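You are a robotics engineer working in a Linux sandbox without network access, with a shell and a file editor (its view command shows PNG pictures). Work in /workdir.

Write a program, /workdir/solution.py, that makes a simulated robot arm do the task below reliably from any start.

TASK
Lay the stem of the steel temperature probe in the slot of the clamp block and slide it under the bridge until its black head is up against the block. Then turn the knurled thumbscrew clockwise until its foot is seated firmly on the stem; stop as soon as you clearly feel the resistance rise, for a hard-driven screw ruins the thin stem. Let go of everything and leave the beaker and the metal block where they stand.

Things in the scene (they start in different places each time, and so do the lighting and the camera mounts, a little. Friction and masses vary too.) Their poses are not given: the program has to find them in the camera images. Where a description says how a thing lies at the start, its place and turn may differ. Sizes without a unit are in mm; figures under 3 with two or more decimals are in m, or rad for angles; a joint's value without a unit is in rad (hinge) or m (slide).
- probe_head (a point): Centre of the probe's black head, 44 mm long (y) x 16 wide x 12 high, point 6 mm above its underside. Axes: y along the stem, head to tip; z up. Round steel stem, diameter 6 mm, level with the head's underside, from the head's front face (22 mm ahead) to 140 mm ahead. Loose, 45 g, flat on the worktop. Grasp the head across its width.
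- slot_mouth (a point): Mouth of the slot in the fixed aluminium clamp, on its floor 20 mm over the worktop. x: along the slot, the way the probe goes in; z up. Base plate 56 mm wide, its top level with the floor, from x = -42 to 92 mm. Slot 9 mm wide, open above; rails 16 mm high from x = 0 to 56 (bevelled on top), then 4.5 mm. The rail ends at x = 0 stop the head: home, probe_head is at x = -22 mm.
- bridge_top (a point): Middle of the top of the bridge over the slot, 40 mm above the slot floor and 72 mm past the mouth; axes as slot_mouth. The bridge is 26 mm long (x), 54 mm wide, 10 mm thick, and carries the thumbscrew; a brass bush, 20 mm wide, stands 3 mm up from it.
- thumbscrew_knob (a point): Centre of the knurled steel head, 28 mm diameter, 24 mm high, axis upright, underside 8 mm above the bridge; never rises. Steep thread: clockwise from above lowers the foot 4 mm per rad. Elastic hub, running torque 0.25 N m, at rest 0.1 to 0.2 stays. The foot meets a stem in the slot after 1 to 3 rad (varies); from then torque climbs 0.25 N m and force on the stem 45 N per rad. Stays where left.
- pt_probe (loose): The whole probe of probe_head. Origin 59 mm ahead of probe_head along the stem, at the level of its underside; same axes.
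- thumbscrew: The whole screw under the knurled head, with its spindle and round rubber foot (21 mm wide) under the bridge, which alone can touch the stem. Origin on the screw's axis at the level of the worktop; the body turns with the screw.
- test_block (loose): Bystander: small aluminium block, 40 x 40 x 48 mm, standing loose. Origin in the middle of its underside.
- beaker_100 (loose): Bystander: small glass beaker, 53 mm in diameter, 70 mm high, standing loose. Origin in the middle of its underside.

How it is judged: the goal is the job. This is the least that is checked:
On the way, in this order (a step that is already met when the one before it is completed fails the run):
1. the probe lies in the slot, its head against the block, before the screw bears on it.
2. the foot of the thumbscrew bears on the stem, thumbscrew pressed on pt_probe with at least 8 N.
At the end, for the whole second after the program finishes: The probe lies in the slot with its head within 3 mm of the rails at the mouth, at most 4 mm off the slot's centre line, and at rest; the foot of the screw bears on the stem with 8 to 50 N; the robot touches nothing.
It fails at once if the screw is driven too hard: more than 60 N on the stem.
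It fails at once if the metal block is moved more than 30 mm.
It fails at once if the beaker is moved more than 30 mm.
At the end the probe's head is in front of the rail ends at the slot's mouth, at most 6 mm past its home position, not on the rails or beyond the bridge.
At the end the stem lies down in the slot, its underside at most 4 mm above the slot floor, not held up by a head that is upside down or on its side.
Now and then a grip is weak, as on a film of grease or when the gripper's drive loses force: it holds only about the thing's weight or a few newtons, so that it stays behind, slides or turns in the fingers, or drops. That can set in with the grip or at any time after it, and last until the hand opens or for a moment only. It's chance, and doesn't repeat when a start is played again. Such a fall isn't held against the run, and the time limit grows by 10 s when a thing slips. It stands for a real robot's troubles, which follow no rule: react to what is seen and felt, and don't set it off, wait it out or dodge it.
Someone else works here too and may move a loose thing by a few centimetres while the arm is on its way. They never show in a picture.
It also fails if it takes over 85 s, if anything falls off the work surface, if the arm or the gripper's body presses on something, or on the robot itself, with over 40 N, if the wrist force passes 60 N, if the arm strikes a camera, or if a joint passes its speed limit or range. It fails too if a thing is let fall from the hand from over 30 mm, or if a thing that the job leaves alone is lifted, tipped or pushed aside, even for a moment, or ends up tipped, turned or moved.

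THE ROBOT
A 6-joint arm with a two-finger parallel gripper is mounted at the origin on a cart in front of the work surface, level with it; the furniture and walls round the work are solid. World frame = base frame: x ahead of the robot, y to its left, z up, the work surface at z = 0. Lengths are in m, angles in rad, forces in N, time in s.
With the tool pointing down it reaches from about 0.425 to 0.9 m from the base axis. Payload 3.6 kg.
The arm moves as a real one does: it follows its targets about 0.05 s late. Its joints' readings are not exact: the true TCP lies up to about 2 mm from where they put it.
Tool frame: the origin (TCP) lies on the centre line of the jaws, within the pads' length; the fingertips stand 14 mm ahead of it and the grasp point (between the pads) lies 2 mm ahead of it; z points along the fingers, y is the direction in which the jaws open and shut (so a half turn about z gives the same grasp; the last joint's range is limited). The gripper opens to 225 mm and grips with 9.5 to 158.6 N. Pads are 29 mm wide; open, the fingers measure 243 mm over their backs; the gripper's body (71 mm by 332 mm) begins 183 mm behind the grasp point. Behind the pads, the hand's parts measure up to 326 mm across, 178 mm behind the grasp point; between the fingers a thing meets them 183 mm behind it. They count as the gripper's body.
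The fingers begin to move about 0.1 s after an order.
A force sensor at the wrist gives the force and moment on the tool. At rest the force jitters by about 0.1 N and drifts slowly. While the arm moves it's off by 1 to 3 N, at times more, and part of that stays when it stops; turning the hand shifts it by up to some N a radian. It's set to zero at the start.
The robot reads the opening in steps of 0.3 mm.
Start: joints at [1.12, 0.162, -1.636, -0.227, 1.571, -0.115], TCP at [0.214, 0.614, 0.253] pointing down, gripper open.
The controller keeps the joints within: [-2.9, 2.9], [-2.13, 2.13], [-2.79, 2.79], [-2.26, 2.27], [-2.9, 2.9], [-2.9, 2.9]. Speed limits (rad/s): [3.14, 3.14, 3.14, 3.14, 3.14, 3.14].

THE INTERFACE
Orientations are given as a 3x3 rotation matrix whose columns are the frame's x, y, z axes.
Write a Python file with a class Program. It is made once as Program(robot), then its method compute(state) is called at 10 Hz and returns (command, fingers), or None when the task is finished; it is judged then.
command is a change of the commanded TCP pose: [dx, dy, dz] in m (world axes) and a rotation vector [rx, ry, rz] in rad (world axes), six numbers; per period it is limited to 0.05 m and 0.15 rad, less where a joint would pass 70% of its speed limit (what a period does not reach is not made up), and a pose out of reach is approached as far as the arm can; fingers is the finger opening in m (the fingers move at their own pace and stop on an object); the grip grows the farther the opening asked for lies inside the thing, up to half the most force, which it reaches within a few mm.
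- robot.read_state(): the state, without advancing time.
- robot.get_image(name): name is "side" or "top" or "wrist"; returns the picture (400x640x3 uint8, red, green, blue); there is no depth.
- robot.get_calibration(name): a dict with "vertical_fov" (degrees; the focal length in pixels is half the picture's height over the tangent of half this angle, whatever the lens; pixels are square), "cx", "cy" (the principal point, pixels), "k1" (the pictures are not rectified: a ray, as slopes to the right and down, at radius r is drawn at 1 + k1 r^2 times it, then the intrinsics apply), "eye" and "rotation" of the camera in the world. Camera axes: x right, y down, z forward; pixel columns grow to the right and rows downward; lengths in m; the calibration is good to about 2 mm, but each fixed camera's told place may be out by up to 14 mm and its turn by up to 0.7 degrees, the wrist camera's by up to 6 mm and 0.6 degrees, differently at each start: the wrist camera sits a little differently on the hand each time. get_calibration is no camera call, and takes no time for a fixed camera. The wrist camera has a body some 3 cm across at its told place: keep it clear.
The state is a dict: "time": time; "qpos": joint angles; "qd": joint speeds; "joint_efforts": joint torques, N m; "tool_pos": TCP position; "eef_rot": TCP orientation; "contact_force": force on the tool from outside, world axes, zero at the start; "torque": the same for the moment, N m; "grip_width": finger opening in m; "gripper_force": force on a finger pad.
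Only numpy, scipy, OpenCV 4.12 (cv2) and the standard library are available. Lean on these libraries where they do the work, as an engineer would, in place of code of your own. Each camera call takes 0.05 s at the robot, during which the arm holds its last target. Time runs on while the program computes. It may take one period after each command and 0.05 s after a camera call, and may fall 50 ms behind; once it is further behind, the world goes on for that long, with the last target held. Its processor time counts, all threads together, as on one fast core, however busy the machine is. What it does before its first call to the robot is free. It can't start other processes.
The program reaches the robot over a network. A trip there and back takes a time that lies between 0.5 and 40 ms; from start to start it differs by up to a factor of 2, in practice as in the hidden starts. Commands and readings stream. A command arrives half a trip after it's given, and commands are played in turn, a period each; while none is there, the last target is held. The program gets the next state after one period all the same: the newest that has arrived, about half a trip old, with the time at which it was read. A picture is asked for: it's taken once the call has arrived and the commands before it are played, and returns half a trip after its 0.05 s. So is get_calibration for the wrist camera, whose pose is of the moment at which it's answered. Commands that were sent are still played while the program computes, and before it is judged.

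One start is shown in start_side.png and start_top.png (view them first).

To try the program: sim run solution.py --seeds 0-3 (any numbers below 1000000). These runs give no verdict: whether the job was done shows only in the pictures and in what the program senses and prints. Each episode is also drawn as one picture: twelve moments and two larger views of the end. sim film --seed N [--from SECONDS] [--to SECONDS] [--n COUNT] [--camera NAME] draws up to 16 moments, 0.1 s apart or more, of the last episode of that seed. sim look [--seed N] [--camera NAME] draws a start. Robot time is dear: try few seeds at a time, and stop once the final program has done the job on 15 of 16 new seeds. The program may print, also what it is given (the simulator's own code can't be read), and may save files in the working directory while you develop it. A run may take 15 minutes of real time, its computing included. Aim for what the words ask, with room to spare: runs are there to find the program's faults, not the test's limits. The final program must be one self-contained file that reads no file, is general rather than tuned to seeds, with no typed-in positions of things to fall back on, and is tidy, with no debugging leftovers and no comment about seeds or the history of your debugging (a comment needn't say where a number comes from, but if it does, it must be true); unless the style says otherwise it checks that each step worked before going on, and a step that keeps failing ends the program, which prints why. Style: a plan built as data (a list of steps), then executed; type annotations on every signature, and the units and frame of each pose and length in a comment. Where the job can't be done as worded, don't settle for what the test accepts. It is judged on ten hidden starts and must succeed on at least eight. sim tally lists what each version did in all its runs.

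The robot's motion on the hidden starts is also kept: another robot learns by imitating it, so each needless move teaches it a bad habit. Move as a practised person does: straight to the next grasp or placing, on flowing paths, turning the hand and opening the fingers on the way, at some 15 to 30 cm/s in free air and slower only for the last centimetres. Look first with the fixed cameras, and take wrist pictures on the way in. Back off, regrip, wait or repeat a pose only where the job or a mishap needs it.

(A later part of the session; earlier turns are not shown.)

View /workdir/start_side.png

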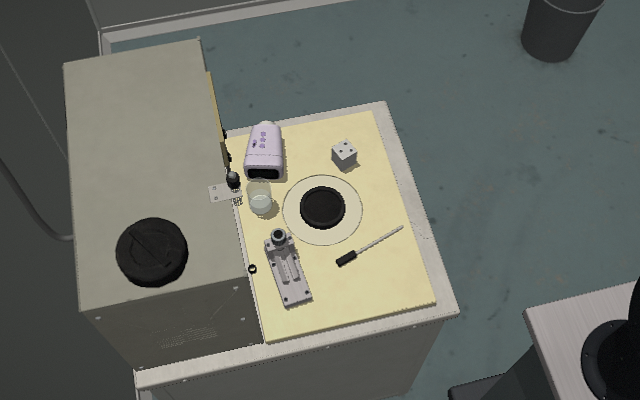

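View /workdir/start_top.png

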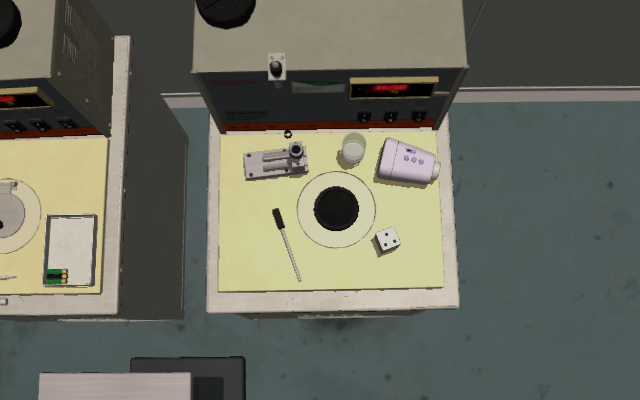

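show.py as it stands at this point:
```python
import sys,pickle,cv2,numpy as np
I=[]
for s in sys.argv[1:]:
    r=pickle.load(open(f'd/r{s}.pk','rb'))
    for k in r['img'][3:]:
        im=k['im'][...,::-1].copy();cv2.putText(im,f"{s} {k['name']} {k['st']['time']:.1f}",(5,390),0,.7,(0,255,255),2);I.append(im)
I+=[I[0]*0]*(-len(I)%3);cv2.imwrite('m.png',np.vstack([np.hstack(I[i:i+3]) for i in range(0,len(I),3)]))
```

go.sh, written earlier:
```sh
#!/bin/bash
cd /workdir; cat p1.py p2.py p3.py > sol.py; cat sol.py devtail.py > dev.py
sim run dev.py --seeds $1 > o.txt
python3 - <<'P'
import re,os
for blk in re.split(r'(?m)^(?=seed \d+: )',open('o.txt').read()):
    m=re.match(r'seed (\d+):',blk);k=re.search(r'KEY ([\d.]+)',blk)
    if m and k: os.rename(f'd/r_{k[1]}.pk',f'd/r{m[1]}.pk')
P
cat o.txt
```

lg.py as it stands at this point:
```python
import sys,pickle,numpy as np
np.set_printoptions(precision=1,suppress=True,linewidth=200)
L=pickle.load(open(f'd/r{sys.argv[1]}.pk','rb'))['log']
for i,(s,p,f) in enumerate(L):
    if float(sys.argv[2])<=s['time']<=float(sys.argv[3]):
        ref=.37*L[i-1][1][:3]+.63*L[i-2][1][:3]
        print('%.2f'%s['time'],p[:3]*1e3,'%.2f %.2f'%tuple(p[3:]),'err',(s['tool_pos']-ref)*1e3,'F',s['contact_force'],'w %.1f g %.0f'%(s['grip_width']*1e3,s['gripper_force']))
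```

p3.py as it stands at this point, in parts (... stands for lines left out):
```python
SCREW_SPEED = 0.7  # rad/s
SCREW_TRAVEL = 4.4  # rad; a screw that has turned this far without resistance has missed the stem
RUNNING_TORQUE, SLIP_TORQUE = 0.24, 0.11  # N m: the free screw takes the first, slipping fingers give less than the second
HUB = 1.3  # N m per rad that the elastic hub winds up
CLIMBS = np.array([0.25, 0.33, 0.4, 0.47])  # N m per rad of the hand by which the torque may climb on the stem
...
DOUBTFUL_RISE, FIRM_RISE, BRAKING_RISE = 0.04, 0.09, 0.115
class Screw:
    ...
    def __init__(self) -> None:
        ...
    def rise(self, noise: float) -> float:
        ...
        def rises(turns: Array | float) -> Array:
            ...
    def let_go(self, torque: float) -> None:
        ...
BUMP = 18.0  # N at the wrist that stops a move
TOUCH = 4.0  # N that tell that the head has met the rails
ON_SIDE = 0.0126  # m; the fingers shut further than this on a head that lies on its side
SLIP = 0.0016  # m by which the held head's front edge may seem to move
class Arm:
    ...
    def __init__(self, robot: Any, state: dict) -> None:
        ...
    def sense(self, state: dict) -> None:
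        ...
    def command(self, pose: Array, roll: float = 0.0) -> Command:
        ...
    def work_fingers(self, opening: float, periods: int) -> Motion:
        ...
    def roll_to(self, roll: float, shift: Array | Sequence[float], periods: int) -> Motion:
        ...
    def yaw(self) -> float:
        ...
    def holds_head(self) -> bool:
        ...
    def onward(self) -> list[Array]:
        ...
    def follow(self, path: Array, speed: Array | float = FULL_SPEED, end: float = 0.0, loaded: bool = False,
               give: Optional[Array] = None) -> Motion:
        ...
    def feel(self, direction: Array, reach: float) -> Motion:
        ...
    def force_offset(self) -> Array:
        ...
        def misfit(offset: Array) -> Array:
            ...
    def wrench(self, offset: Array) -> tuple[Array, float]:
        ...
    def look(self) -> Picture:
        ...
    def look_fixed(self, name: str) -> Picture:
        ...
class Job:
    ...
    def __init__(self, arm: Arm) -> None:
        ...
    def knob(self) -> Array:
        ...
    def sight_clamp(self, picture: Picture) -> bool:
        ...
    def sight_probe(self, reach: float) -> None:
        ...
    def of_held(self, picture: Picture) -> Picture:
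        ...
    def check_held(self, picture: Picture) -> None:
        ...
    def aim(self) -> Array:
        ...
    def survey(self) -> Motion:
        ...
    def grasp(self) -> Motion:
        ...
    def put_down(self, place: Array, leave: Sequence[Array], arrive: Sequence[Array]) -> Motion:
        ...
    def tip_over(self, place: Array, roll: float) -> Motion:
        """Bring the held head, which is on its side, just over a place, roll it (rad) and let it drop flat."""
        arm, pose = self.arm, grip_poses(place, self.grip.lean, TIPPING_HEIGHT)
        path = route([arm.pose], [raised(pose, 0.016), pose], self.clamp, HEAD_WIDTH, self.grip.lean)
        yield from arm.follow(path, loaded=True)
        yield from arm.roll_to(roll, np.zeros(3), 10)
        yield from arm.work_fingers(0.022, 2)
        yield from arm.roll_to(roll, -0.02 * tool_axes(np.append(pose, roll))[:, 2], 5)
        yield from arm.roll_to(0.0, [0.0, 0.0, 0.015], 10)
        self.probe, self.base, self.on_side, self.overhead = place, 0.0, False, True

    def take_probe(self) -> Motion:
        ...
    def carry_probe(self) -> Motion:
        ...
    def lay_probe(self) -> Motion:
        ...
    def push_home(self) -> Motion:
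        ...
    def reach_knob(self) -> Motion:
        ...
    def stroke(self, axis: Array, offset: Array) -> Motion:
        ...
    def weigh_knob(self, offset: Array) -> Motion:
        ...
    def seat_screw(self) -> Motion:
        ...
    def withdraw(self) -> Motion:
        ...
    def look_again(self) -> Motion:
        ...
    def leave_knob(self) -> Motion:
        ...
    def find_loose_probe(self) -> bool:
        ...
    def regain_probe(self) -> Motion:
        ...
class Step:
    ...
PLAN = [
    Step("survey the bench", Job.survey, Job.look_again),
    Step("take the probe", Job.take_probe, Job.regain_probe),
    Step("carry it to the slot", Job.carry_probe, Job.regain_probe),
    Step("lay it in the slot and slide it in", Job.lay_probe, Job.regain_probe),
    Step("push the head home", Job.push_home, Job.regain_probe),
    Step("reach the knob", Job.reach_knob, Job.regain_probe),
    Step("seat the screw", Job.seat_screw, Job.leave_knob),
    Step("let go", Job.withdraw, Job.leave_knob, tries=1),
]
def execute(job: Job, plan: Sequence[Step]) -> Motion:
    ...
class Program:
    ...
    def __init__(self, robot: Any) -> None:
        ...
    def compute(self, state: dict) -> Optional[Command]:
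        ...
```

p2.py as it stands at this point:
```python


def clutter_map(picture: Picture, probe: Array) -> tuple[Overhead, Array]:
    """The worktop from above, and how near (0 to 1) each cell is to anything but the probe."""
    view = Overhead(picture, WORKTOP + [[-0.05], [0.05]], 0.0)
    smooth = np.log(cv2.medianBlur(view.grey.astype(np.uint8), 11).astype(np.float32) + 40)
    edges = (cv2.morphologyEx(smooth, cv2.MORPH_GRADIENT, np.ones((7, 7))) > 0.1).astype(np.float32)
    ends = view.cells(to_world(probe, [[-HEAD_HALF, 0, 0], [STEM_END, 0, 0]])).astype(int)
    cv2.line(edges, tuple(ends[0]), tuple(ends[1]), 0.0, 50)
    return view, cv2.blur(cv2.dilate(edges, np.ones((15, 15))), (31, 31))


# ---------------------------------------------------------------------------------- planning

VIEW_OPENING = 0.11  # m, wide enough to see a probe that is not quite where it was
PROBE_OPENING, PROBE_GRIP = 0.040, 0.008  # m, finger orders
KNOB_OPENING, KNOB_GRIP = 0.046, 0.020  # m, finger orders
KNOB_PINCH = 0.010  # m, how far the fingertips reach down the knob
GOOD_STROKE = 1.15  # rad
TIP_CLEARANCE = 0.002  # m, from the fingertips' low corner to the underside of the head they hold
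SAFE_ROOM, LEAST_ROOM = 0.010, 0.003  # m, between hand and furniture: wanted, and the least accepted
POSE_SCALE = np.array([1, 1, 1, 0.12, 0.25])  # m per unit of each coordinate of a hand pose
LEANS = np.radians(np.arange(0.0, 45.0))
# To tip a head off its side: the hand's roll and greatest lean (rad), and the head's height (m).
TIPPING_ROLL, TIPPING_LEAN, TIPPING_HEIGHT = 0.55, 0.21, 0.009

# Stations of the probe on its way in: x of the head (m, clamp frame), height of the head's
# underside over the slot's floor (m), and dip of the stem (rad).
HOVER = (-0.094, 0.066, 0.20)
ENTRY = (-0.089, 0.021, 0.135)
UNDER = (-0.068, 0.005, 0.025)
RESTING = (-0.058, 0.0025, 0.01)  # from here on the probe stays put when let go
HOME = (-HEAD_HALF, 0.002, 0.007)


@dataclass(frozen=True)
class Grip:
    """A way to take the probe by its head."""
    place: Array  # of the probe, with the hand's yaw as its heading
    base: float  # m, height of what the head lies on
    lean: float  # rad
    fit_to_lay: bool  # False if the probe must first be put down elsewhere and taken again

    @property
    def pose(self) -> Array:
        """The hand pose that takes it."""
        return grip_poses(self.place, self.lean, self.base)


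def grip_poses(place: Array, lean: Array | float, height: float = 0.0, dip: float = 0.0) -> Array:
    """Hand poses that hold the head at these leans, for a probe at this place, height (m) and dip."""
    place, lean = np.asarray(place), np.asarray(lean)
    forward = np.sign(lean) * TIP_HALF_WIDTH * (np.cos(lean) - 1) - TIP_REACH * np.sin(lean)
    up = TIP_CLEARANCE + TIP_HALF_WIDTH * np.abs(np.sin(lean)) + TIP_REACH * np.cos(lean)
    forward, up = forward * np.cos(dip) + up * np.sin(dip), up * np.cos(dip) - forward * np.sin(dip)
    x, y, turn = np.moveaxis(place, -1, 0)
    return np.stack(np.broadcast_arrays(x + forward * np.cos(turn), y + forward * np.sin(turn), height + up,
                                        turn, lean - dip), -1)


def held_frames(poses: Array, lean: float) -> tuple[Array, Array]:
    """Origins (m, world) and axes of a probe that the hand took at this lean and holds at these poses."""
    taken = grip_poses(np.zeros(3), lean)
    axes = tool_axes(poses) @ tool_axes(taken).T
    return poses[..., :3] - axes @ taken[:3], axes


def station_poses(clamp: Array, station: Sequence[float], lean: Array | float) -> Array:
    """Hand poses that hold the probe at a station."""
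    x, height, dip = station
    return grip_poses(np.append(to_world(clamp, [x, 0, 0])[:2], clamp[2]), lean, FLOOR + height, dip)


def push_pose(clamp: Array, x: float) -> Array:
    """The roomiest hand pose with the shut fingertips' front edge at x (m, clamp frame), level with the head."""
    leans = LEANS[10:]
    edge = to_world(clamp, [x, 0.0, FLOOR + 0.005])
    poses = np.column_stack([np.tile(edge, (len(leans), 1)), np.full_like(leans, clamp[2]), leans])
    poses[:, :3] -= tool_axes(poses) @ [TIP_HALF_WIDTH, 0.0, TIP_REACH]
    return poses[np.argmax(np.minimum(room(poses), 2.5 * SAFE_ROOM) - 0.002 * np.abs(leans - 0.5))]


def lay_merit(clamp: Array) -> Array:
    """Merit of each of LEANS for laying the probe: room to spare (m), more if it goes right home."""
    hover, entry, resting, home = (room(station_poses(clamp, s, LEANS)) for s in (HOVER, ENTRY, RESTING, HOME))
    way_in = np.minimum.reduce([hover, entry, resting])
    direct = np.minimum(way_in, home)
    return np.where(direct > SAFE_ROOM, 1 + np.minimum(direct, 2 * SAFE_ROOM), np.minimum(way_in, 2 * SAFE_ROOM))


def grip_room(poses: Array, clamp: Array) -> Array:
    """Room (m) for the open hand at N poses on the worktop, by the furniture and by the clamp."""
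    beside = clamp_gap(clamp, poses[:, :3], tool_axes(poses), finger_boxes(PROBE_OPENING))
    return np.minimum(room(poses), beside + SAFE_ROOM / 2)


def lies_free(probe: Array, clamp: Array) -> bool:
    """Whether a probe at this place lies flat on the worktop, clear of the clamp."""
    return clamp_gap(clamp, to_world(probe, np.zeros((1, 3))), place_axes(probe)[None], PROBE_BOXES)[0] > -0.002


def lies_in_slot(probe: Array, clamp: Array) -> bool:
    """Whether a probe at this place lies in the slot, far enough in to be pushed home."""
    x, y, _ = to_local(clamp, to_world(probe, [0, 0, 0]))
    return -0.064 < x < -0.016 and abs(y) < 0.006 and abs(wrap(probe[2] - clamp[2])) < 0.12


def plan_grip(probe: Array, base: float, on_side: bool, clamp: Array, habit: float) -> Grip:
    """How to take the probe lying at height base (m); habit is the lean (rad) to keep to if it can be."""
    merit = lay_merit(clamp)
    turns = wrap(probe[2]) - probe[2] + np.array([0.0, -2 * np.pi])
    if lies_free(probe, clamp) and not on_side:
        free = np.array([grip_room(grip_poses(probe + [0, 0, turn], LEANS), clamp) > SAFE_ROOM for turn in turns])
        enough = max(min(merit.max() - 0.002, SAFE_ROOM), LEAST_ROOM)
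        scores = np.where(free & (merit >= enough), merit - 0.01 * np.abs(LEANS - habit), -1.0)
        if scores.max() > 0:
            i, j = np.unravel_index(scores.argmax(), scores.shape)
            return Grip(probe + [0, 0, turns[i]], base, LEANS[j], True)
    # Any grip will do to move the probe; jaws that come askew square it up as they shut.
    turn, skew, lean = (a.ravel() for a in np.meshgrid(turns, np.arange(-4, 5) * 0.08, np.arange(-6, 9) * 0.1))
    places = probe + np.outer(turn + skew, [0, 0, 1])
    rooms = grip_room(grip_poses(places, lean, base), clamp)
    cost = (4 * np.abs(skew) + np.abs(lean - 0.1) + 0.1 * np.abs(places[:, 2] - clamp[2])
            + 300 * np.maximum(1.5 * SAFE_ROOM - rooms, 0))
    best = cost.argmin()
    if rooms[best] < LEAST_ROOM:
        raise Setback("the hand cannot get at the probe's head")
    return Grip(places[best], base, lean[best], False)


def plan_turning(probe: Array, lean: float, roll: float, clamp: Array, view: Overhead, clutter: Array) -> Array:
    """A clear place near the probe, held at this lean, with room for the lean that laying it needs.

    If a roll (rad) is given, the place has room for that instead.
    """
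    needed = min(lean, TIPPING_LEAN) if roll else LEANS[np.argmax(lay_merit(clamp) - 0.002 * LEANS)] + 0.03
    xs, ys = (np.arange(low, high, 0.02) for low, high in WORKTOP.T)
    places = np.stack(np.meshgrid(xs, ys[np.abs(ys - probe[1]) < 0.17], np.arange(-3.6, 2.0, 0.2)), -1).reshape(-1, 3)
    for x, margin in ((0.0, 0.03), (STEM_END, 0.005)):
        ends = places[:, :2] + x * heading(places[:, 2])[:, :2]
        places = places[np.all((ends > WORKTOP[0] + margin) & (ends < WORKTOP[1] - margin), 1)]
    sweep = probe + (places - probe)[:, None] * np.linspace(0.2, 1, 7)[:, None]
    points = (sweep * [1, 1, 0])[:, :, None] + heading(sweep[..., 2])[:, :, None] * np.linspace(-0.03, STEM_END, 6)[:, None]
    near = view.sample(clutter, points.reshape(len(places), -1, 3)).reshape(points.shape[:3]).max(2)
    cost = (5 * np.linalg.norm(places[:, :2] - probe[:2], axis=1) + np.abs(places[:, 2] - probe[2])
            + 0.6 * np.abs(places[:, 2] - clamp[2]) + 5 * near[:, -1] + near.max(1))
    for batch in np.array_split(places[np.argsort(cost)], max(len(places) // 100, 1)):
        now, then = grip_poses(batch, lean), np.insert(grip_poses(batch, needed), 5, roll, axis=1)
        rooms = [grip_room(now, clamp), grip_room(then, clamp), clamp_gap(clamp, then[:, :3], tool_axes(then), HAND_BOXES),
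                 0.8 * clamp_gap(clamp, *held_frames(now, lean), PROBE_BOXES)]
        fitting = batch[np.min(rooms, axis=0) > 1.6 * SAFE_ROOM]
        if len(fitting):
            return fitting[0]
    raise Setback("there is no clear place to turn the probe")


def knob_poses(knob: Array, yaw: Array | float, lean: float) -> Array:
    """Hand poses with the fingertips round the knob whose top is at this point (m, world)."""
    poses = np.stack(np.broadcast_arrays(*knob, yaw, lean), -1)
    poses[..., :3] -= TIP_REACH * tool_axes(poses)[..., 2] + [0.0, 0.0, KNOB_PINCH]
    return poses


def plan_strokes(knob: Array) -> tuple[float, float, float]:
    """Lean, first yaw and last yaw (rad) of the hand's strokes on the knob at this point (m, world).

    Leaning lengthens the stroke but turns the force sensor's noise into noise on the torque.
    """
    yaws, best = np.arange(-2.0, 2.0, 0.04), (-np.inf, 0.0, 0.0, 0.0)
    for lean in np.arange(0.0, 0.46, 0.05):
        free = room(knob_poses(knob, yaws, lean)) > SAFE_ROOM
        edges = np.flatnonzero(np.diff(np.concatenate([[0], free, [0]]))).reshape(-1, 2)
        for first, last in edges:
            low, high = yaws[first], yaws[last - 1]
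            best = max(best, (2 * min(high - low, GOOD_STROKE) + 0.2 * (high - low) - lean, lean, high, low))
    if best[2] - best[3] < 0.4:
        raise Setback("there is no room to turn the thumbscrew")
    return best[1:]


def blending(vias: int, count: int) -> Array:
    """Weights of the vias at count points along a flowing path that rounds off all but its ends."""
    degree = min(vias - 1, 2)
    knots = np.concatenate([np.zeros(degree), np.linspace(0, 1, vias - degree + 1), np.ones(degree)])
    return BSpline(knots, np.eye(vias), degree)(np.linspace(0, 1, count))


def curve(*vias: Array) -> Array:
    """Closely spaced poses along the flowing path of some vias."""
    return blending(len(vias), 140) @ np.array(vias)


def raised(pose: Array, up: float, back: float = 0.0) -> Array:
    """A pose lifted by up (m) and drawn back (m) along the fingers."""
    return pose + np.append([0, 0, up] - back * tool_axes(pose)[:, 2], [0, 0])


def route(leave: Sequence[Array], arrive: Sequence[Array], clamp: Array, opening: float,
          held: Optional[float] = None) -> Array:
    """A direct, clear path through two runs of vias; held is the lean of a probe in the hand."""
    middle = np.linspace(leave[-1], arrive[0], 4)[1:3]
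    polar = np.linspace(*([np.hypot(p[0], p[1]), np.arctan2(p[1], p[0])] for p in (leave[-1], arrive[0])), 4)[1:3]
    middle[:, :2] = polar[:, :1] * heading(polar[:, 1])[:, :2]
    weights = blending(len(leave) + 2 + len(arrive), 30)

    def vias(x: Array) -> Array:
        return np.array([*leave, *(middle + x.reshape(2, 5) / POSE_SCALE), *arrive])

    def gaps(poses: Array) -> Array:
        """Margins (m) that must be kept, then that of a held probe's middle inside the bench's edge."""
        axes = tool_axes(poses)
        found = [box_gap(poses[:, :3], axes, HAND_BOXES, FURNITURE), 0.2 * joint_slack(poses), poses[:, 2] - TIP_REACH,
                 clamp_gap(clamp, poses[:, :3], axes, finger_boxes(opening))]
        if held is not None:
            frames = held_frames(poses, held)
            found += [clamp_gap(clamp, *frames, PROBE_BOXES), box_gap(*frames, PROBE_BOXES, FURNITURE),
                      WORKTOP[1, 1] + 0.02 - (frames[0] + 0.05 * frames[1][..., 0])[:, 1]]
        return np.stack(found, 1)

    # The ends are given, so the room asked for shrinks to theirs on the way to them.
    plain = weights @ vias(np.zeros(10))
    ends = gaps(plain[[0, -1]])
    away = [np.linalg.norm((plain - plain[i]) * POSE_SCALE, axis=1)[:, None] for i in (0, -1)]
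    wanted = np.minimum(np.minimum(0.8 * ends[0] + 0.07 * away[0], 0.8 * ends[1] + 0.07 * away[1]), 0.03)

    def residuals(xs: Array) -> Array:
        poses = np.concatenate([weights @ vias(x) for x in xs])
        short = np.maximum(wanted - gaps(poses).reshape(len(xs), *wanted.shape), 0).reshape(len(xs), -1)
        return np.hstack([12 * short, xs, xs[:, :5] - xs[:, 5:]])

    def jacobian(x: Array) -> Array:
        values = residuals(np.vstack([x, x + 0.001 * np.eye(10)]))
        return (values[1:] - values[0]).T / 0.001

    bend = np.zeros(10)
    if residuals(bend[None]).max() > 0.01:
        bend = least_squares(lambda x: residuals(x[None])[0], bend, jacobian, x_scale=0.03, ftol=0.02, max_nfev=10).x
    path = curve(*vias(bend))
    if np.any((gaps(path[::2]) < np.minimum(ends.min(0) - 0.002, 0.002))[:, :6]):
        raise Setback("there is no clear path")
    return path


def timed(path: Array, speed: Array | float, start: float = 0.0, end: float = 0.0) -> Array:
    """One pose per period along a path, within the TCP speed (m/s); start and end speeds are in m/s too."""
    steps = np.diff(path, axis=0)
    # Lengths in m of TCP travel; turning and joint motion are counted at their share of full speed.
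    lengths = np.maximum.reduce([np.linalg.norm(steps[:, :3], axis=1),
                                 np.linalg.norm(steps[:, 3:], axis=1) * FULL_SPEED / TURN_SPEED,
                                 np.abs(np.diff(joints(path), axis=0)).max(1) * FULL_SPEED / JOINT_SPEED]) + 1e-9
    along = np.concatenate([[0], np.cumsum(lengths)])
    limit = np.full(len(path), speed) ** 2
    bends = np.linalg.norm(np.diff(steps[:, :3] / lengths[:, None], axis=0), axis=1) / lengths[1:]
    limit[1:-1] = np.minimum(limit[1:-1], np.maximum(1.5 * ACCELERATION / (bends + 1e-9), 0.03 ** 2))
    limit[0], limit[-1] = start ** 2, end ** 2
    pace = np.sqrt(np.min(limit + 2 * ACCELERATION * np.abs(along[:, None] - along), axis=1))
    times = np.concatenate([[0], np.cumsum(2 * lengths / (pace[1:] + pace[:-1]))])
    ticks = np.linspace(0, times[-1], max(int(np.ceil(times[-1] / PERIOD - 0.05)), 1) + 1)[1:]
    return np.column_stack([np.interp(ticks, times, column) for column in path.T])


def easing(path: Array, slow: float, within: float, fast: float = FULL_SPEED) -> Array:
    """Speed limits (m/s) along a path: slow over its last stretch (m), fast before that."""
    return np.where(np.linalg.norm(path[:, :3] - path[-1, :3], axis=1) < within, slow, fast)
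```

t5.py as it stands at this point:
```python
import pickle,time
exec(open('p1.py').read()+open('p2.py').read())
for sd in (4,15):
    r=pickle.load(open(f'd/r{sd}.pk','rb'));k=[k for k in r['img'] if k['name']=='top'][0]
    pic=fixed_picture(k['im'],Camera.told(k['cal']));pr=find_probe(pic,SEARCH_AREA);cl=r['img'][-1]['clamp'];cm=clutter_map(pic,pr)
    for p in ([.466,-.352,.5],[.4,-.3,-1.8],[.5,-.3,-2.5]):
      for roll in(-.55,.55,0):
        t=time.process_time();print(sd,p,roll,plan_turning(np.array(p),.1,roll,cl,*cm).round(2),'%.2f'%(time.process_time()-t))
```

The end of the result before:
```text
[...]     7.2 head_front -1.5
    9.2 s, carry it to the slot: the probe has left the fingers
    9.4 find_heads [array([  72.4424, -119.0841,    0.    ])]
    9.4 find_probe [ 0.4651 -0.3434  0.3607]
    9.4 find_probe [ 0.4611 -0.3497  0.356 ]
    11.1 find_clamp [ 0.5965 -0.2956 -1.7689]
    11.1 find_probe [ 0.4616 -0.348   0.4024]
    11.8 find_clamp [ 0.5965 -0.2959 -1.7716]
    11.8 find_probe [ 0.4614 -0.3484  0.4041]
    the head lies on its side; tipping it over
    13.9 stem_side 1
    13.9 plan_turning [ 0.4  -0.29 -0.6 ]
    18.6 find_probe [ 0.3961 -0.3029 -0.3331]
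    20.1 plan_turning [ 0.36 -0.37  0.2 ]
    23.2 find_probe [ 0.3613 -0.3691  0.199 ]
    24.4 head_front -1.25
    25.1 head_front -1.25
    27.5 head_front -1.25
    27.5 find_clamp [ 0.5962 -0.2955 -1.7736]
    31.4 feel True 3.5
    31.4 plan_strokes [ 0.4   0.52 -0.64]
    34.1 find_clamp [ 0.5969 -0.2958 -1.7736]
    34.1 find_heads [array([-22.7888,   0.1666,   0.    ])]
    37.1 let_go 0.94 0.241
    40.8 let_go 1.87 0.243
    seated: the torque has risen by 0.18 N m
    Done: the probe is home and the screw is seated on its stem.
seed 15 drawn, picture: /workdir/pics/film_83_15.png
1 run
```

```bash
cd /workdir; cat > crop.py <<'E'
import pickle,cv2,numpy as np,sys
r=pickle.load(open(f'd/r{sys.argv[1]}.pk','rb'));I=[]
for k in r['img'][3:]:
    if k['name']=='wrist' and float(sys.argv[2])<k['st']['time']<float(sys.argv[3]):
        im=cv2.resize(k['im'][60:290,240:420,::-1],None,fx=2.5,fy=2.5,interpolation=cv2.INTER_CUBIC);cv2.putText(im,'%.1f'%k['st']['time'],(5,30),0,1,(0,0,255),2);I.append(im)
I+=[I[0]*0]*(-len(I)%4);cv2.imwrite('m.png',np.vstack([np.hstack(I[i:i+4]) for i in range(0,len(I),4)]))
E
python3 crop.py 15 11.5 28; python3 lg.py 15 15 18.8 | cut -c1-150
```

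View /workdir/m.png

```text
15.05 [ 397.1 -292.6   42.8] -0.53 0.10 err [-0.8 -0.8  1.3] F [ 0.7 -0.5  0. ] w 12.0 g 79
15.15 [ 398.3 -290.2   35.9] -0.58 0.10 err [-0.7 -0.8  1.5] F [ 1.  -0.3  0.1] w 12.0 g 79
15.25 [ 398.8 -289.2   28.8] -0.60 0.10 err [-0.6 -0.8  1.7] F [ 0.4 -0.2  0.5] w 12.0 g 79
15.35 [ 398.8 -289.2   26.4] -0.60 0.10 err [-0.6 -0.6  1.7] F [ 0.2 -0.2  0.5] w 12.0 g 79
15.45 [ 398.8 -289.2   26.4] -0.60 0.10 err [-0.7 -0.6  1.4] F [-0.2 -0.6 -0.7] w 12.0 g 79
15.55 [ 398.8 -289.2   26.4] -0.60 0.10 err [-0.2 -0.9  1.5] F [-0.2 -1.2 -0.3] w 12.0 g 79
15.65 [ 398.8 -289.2   26.4] -0.60 0.10 err [-0.2 -0.6  1.1] F [-1.  -1.2 -0.6] w 12.0 g 79
15.75 [ 398.8 -289.2   26.4] -0.60 0.10 err [-0.3 -0.2  0.7] F [-0.2 -1.3 -0.5] w 12.0 g 79
15.85 [ 398.8 -289.2   26.4] -0.60 0.10 err [-0.6  0.2  0.4] F [ 0.6 -0.4  1.5] w 12.0 g 79
15.95 [ 398.8 -289.2   26.4] -0.60 0.10 err [ 0.4 -0.4  1.1] F [ 0.7 -2.7  1.8] w 12.0 g 79
16.05 [ 398.8 -289.2   26.4] -0.60 0.10 err [ 1.1 -0.5  1.6] F [-0.1 -1.   2.7] w 12.0 g 79
16.15 [ 398.8 -289.2   26.4] -0.60 0.10 err [0.4 0.1 0.9] F [ 0.2  0.4 -1.1] w 12.0 g 79
16.25 [ 398.8 -289.2   26.4] -0.60 0.10 err [0.4 0.3 0.8] F [ 0.9  0.6 -0.7] w 12.0 g 79
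16.35 [ 398.8 -289.2   26.4] -0.60 0.10 err [0.5 0.4 0.8] F [ 0.7  0.6 -0.9] w 12.0 g 79
16.45 [ 398.8 -289.2   26.4] -0.60 0.10 err [0.3 0.5 0.7] F [ 0.7  0.6 -1.4] w 12.0 g 79
16.55 [ 398.8 -289.2   26.4] -0.60 0.10 err [0.1 0.4 0.7] F [ 0.3 -0.2 -0.8] w 12.0 g 79
16.65 [ 399.2 -288.2   28. ] -0.60 0.10 err [0.3 0.3 0.9] F [ 0.3 -0.9  0.5] w 17.6 g 0
16.75 [ 400.2 -285.8   32.2] -0.60 0.10 err [-0.1  0.1  0.1] F [-0.2 -0.5 -1.8] w 21.4 g 0
16.85 [ 401.6 -282.8   37.5] -0.60 0.10 err [ 0.1 -0.2  0.6] F [ 0.3 -1.4  0.4] w 22.0 g 0
16.95 [ 402.6 -280.4   41.7] -0.60 0.10 err [ 0.1 -0.2  0.6] F [-0.3 -1.   0.2] w 22.0 g 0
17.05 [ 403.  -279.5   43.3] -0.60 0.10 err [ 0.3 -0.3  0.9] F [ 0.4 -0.4  1. ] w 22.0 g 0
17.15 [ 403.  -279.5   43.7] -0.60 0.10 err [ 0.4 -0.2  1.1] F [ 0.5 -0.3  1.4] w 22.0 g 0
17.25 [ 403.  -279.5   44.8] -0.60 0.10 err [0.8 0.5 0.9] F [0.8 1.6 0.5] w 22.0 g 0
17.35 [ 403.  -279.5   46.4] -0.60 0.10 err [-1.3  0.8 -0.4] F [-0.9  0.1 -1.1] w 22.0 g 0
17.45 [ 403.  -279.5   48.5] -0.60 0.10 err [-1.1  0.9 -0.4] F [ 0.1  0.1 -0.2] w 22.0 g 0
17.55 [ 403.  -279.5   50.8] -0.60 0.10 err [-0.9  0.8 -0.3] F [ 0.7 -0.2 -0.7] w 22.0 g 0
17.65 [ 403.  -279.5   53.2] -0.60 0.10 err [-0.8  0.8 -0.2] F [0.2 0.  0.7] w 22.0 g 0
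17.75 [ 403.  -279.5   55.3] -0.60 0.10 err [-0.2  0.4  0.4] F [ 0.5 -0.6  0.8] w 22.0 g 0
17.85 [ 403.  -279.5   56.9] -0.60 0.10 err [-0.5  0.5  0.3] F [-0.5 -1.   0. ] w 22.0 g 0
17.95 [ 403.  -279.5   58. ] -0.60 0.10 err [-0.7  0.7  0.1] F [ 0.5 -1.4  2.1] w 22.0 g 0
18.05 [ 403.  -279.5   58.3] -0.60 0.10 err [0.  0.  0.9] F [-0.1 -1.5  2.2] w 22.0 g 0
18.15 [ 402.3 -281.2   58.8] -0.60 0.10 err [-0.2  0.3  0.7] F [-0.6 -1.5  0.2] w 22.0 g 0
18.25 [ 400.2 -285.9   58. ] -0.60 0.10 err [-0.1  0.9  0.3] F [ 0.1 -0.9 -0.1] w 22.0 g 0
18.35 [ 399.2 -288.3   56.7] -0.60 0.10 err [0.3 0.9 0.9] F [ 0.5 -0.2  3.4] w 27.5 g 0
18.45 [ 398.8 -289.    51.3] -0.60 0.10 err [0.  0.7 0.4] F [-0.1 -1.5  0.2] w 37.8 g 0
18.55 [ 398.8 -289.2   45.4] -0.60 0.10 err [ 0.8 -0.6  1.9] F [ 1.1 -2.5  2.9] w 39.8 g 0
18.65 [ 398.6 -289.6   38. ] -0.59 0.10 err [-0.5  0.8  0.4] F [-0.3  0.3 -0.1] w 39.8 g 0
```

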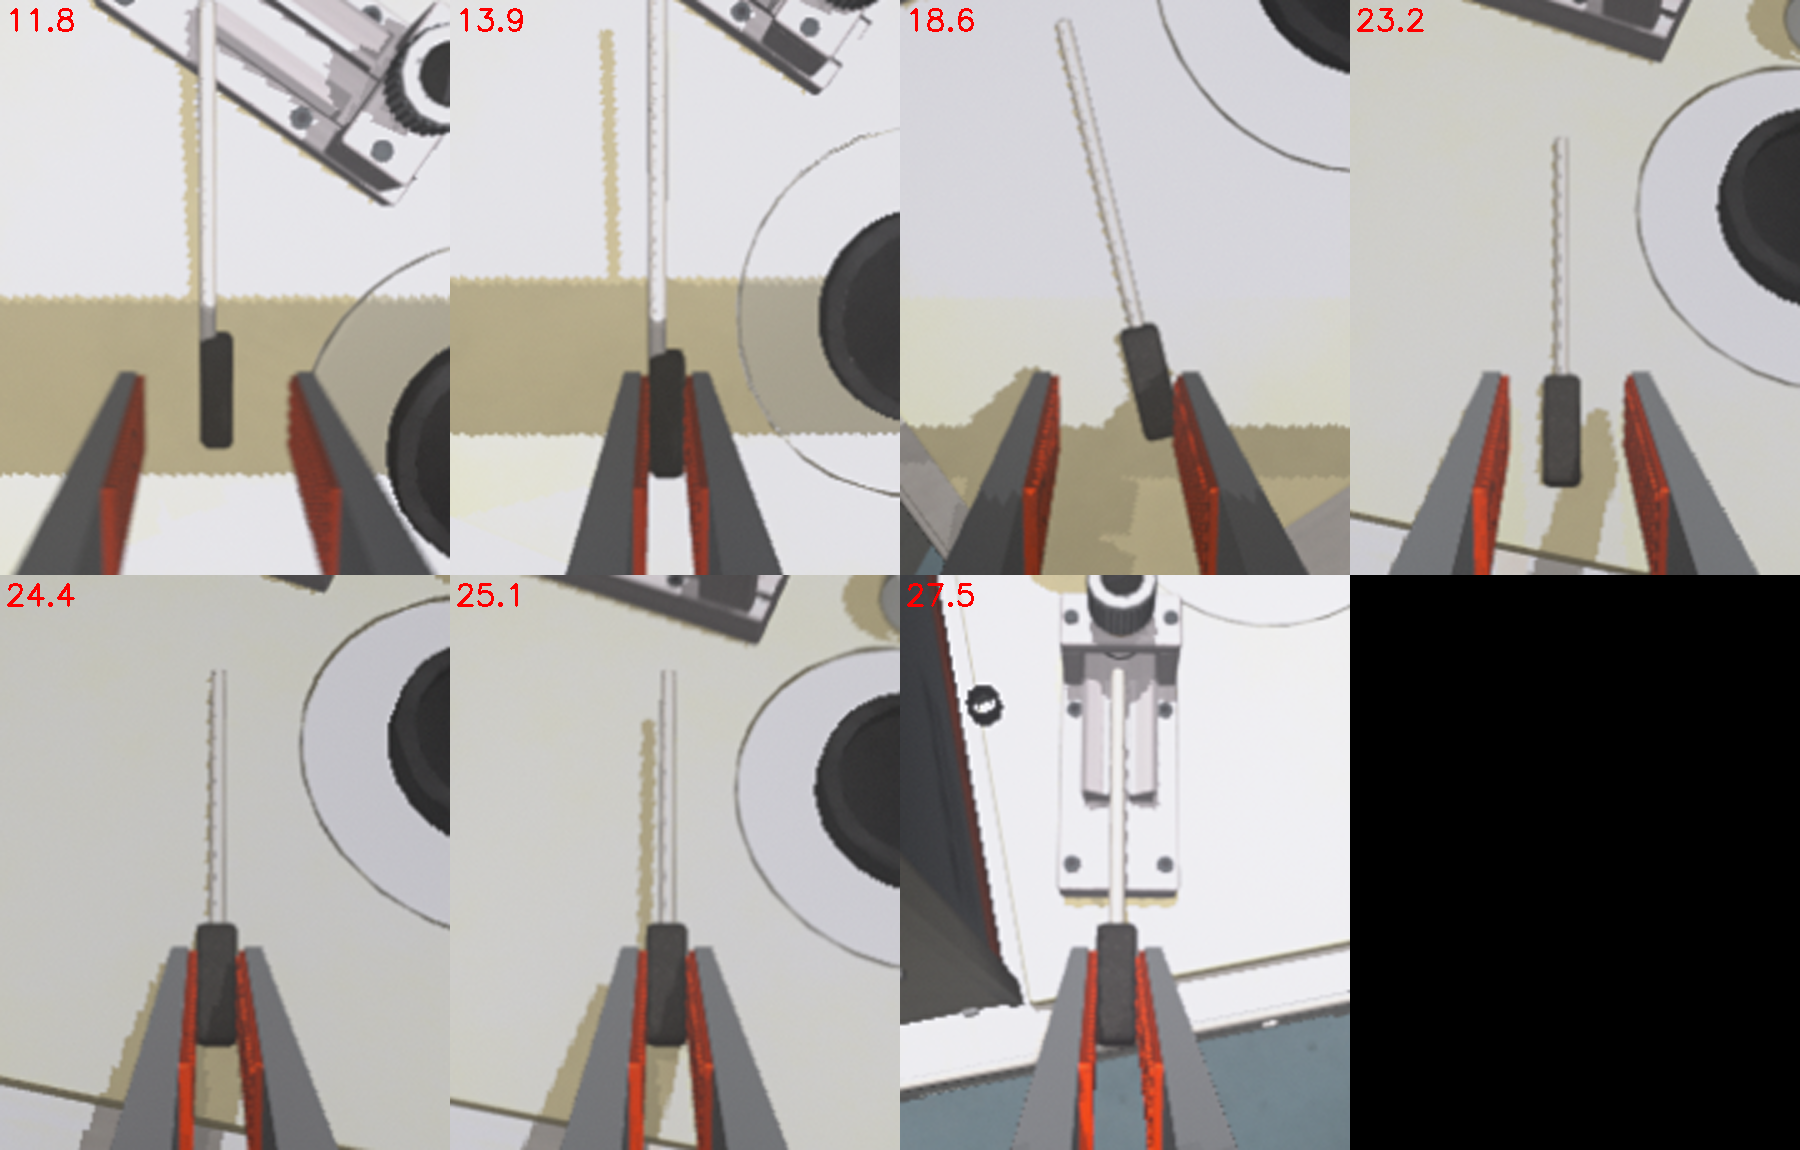

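```bash
cd /workdir; python3 - <<'E'
s=open('p3.py').read()
a="""        self.probe, self.base, self.on_side, self.overhead = place, 0.0, False, True"""
assert a in s
s=s.replace(a,"""        self.probe = np.append(to_world(place, [0.0, np.sign(roll) * HEAD_HEIGHT, 0.0])[:2], place[2])
        self.base, self.on_side, self.overhead = 0.0, False, True""")
open('p3.py','w').write(s)
E
(cat inj.py; cat <<'E'
INJ=[('lay',16,19,.024)]
_ch=Job.check_held;N=[0]
def ch(s,p):
    N[0]+=1
    if N[0]==2: raise Setback('FAKE')
    _ch(s,p)
Job.check_held=ch
E
) > hook.py; ./go.sh 1,10 | grep -v 'plan_grip\|KEY\|None'
```

```text
seed 1: ran (36.68 s, 0.2 s of it while the program computed)
  peaks (forces smoothed over 0.04 s; joint_speed as a share of its limit): {'wrist_N': 8.04, 'joint_speed': 0.54}
  printed:
    4.4 find_probe [ 0.4764 -0.3365 -2.9264]
    5.2 find_probe [ 0.4772 -0.3371 -2.9445]
    6.4 head_front 0.65
    7.0 head_front 0.65
    9.0 s, lay it in the slot and slide it in: FAKE
    13.7 find_probe [ 0.477  -0.3362 -2.9354]
    14.4 find_probe [ 0.4771 -0.3362 -2.9417]
    15.4 head_front 0.65
    16.0 head_front 0.65
    17.9 head_front 0.9
    17.9 find_clamp [ 0.5583 -0.2859 -1.3742]
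    22.1 feel True 3.5
    22.1 plan_strokes [ 0.35  0.52 -0.68]
    24.4 find_clamp [ 0.5588 -0.2868 -1.3736]
    24.4 find_heads [array([-22.5231,   1.2344,   0.    ])]
    27.5 let_go 1.01 0.241
    31.6 let_go 1.83 0.324
    seated: the torque has risen by 0.16 N m
    Done: the probe is home and the screw is seated on its stem.
seed 10: ran (43.6 s, 0.27 s of it while the program computed)
  peaks (forces smoothed over 0.04 s; joint_speed as a share of its limit): {'wrist_N': 10.76, 'joint_speed': 0.54}
  printed:
    4.4 find_probe [ 0.4879 -0.2759 -2.2385]
    5.1 find_probe [ 0.488 -0.276 -2.236]
    6.1 plan_turning [ 0.44 -0.27 -1.8 ]
    9.6 find_clamp [ 0.5808 -0.3139 -1.727 ]
    9.6 find_probe [ 0.4397 -0.271  -1.8032]
    10.8 head_front -0.5
    11.5 head_front -0.5
    12.8 s, lay it in the slot and slide it in: FAKE
    17.0 find_clamp [ 0.5809 -0.314  -1.7279]
    17.0 find_probe [ 0.4397 -0.2708 -1.797 ]
    17.7 find_clamp [ 0.5809 -0.314  -1.7265]
    17.7 find_probe [ 0.4398 -0.2708 -1.8029]
    18.9 head_front -1.25
    19.5 head_front -1.25
    20.9 head_front -1.25
    20.9 find_clamp [ 0.5806 -0.3136 -1.727 ]
    24.8 feel True 3.5
    24.8 plan_strokes [ 0.35  0.52 -0.64]
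    27.4 find_clamp [ 0.5813 -0.3143 -1.7285]
    27.4 find_heads [array([-22.6547,  -0.2336,   0.    ])]
    30.4 let_go 0.94 0.242
    34.1 let_go 1.87 0.244
    38.3 let_go 2.80 0.293
    seated: the torque has risen by 0.12 N m
    Done: the probe is home and the screw is seated on its stem.
seed 1 drawn, picture: /workdir/pics/film_85_1.png
seed 10 drawn, picture: /workdir/pics/film_85_10.png
2 run
```

```bash
cd /workdir; (cat inj.py; echo "INJ=[('lay',12,14,.022)]") > hook.py; ./go.sh 1 | grep -v 'plan_grip\|KEY\|None'; python3 show.py 1;  (cat inj.py; echo "INJ=[('lay',14,16,.022)]") > hook.py; ./go.sh 11 | grep -v 'plan_grip\|KEY\|None'; echo 'def hook(s,st,c): return c' > hook.py
```

```text
seed 1: ran (12.19 s, 0.18 s of it while the program computed)
  peaks (forces smoothed over 0.04 s; joint_speed as a share of its limit): {'wrist_N': 8.14, 'joint_speed': 0.38}
  printed:
    4.4 find_probe [ 0.4764 -0.3365 -2.9232]
    5.2 find_probe [ 0.4772 -0.337  -2.942 ]
    6.4 head_front 0.65
    7.0 head_front 0.65
    9.0 head_front 0.65
    9.0 find_clamp [ 0.5582 -0.2859 -1.3716]
    10.2 INJECT lay 0.022
    10.7 s, lay it in the slot and slide it in: the probe has left the fingers
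    10.7 s, lay it in the slot and slide it in: there is no clear path
    10.7 s, lay it in the slot and slide it in: there is no clear path
    10.7 s, lay it in the slot and slide it in: there is no clear path
    Stopped: could not lay it in the slot and slide it in.
seed 1 drawn, picture: /workdir/pics/film_86_1.png
1 run
seed 11: ran (12.11 s, 0.06 s of it while the program computed)
  peaks (forces smoothed over 0.04 s; joint_speed as a share of its limit): {'wrist_N': 5.12, 'joint_speed': 0.37}
  printed:
    4.5 find_clamp [ 0.3887 -0.396  -1.7776]
    4.5 find_probe [ 0.4244 -0.3042 -0.4111]
    5.3 find_clamp [ 0.389  -0.3961 -1.7812]
    5.3 find_probe [ 0.4243 -0.3041 -0.4184]
    6.4 head_front 0.97
    7.0 head_front 0.97
    8.7 head_front 0.97
    8.7 find_clamp [ 0.3889 -0.3965 -1.7777]
    10.1 INJECT lay 0.022
    10.6 s, lay it in the slot and slide it in: the probe has left the fingers
    10.6 s, lay it in the slot and slide it in: there is no clear path
    10.6 s, lay it in the slot and slide it in: there is no clear path
    10.6 s, lay it in the slot and slide it in: there is no clear path
    Stopped: could not lay it in the slot and slide it in.
seed 11 drawn, picture: /workdir/pics/film_87_11.png
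1 run
```

```bash
cd /workdir; cat > t6.py <<'E'
import pickle
src=open('p1.py').read()+open('p2.py').read()
exec(src.replace("    if np.any((gaps(path[::2])","    print(bend.round(4),(gaps(path[::10])*1e3).round(1))\n    if np.any((gaps(path[::2])"))
for sd in (1,11):
    r=pickle.load(open(f'd/r{sd}.pk','rb'));cl=r['img'][-1]['clamp'];p=r['log'][-1][1];print(p,to_local(cl,p[:3]))
    try: route([p],[raised(p,.03,.04)],cl,.04)
    except Setback as e: print(e)
E
python3 t6.py
```

```text
[ 0.54634273 -0.22706983  0.04066234 -1.37158735  0.22202077] [-6.00521837e-02 -5.69973931e-17  4.06623385e-02]
[0. 0. 0. 0. 0. 0. 0. 0. 0. 0.] [[14.6 72.9 26.7 10.1]
 [15.4 73.8 33.  16.5]
 [16.2 74.7 39.  22.5]
 [16.9 75.7 44.4 27.9]
 [17.5 76.5 49.3 32.9]
 [18.1 77.4 53.8 37.4]
 [18.6 78.2 57.8 41.4]
 [19.  78.9 61.3 44.9]
 [19.5 79.6 64.9 46.7]
 [20.  80.4 69.  47.3]
 [20.6 81.4 73.5 50.8]
 [21.2 82.6 78.5 55.8]
 [21.9 83.8 84.  61.3]
 [22.7 85.3 89.9 67.2]]
[ 0.39552328 -0.36515701  0.03855812 -1.77774739 -0.01032862] [-3.20354330e-02  1.60143018e-16  3.85581217e-02]
[0. 0. 0. 0. 0. 0. 0. 0. 0. 0.] [[75.2 74.7 24.6  4.4]
 [75.1 76.3 31.  10.9]
 [75.1 77.9 37.  16.6]
 [75.1 79.4 42.5 16.6]
 [75.1 80.7 47.6 16.7]
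 [75.1 82.  52.1 16.7]
 [75.1 83.2 56.1 20. ]
 [75.1 84.3 59.7 23.6]
 [75.1 85.4 63.3 27.2]
 [75.2 86.6 67.5 31.3]
 [75.2 88.  72.  35.9]
 [75.2 89.6 77.1 41. ]
 [75.2 91.5 82.7 46.5]
 [75.2 93.5 88.7 52.5]]
```

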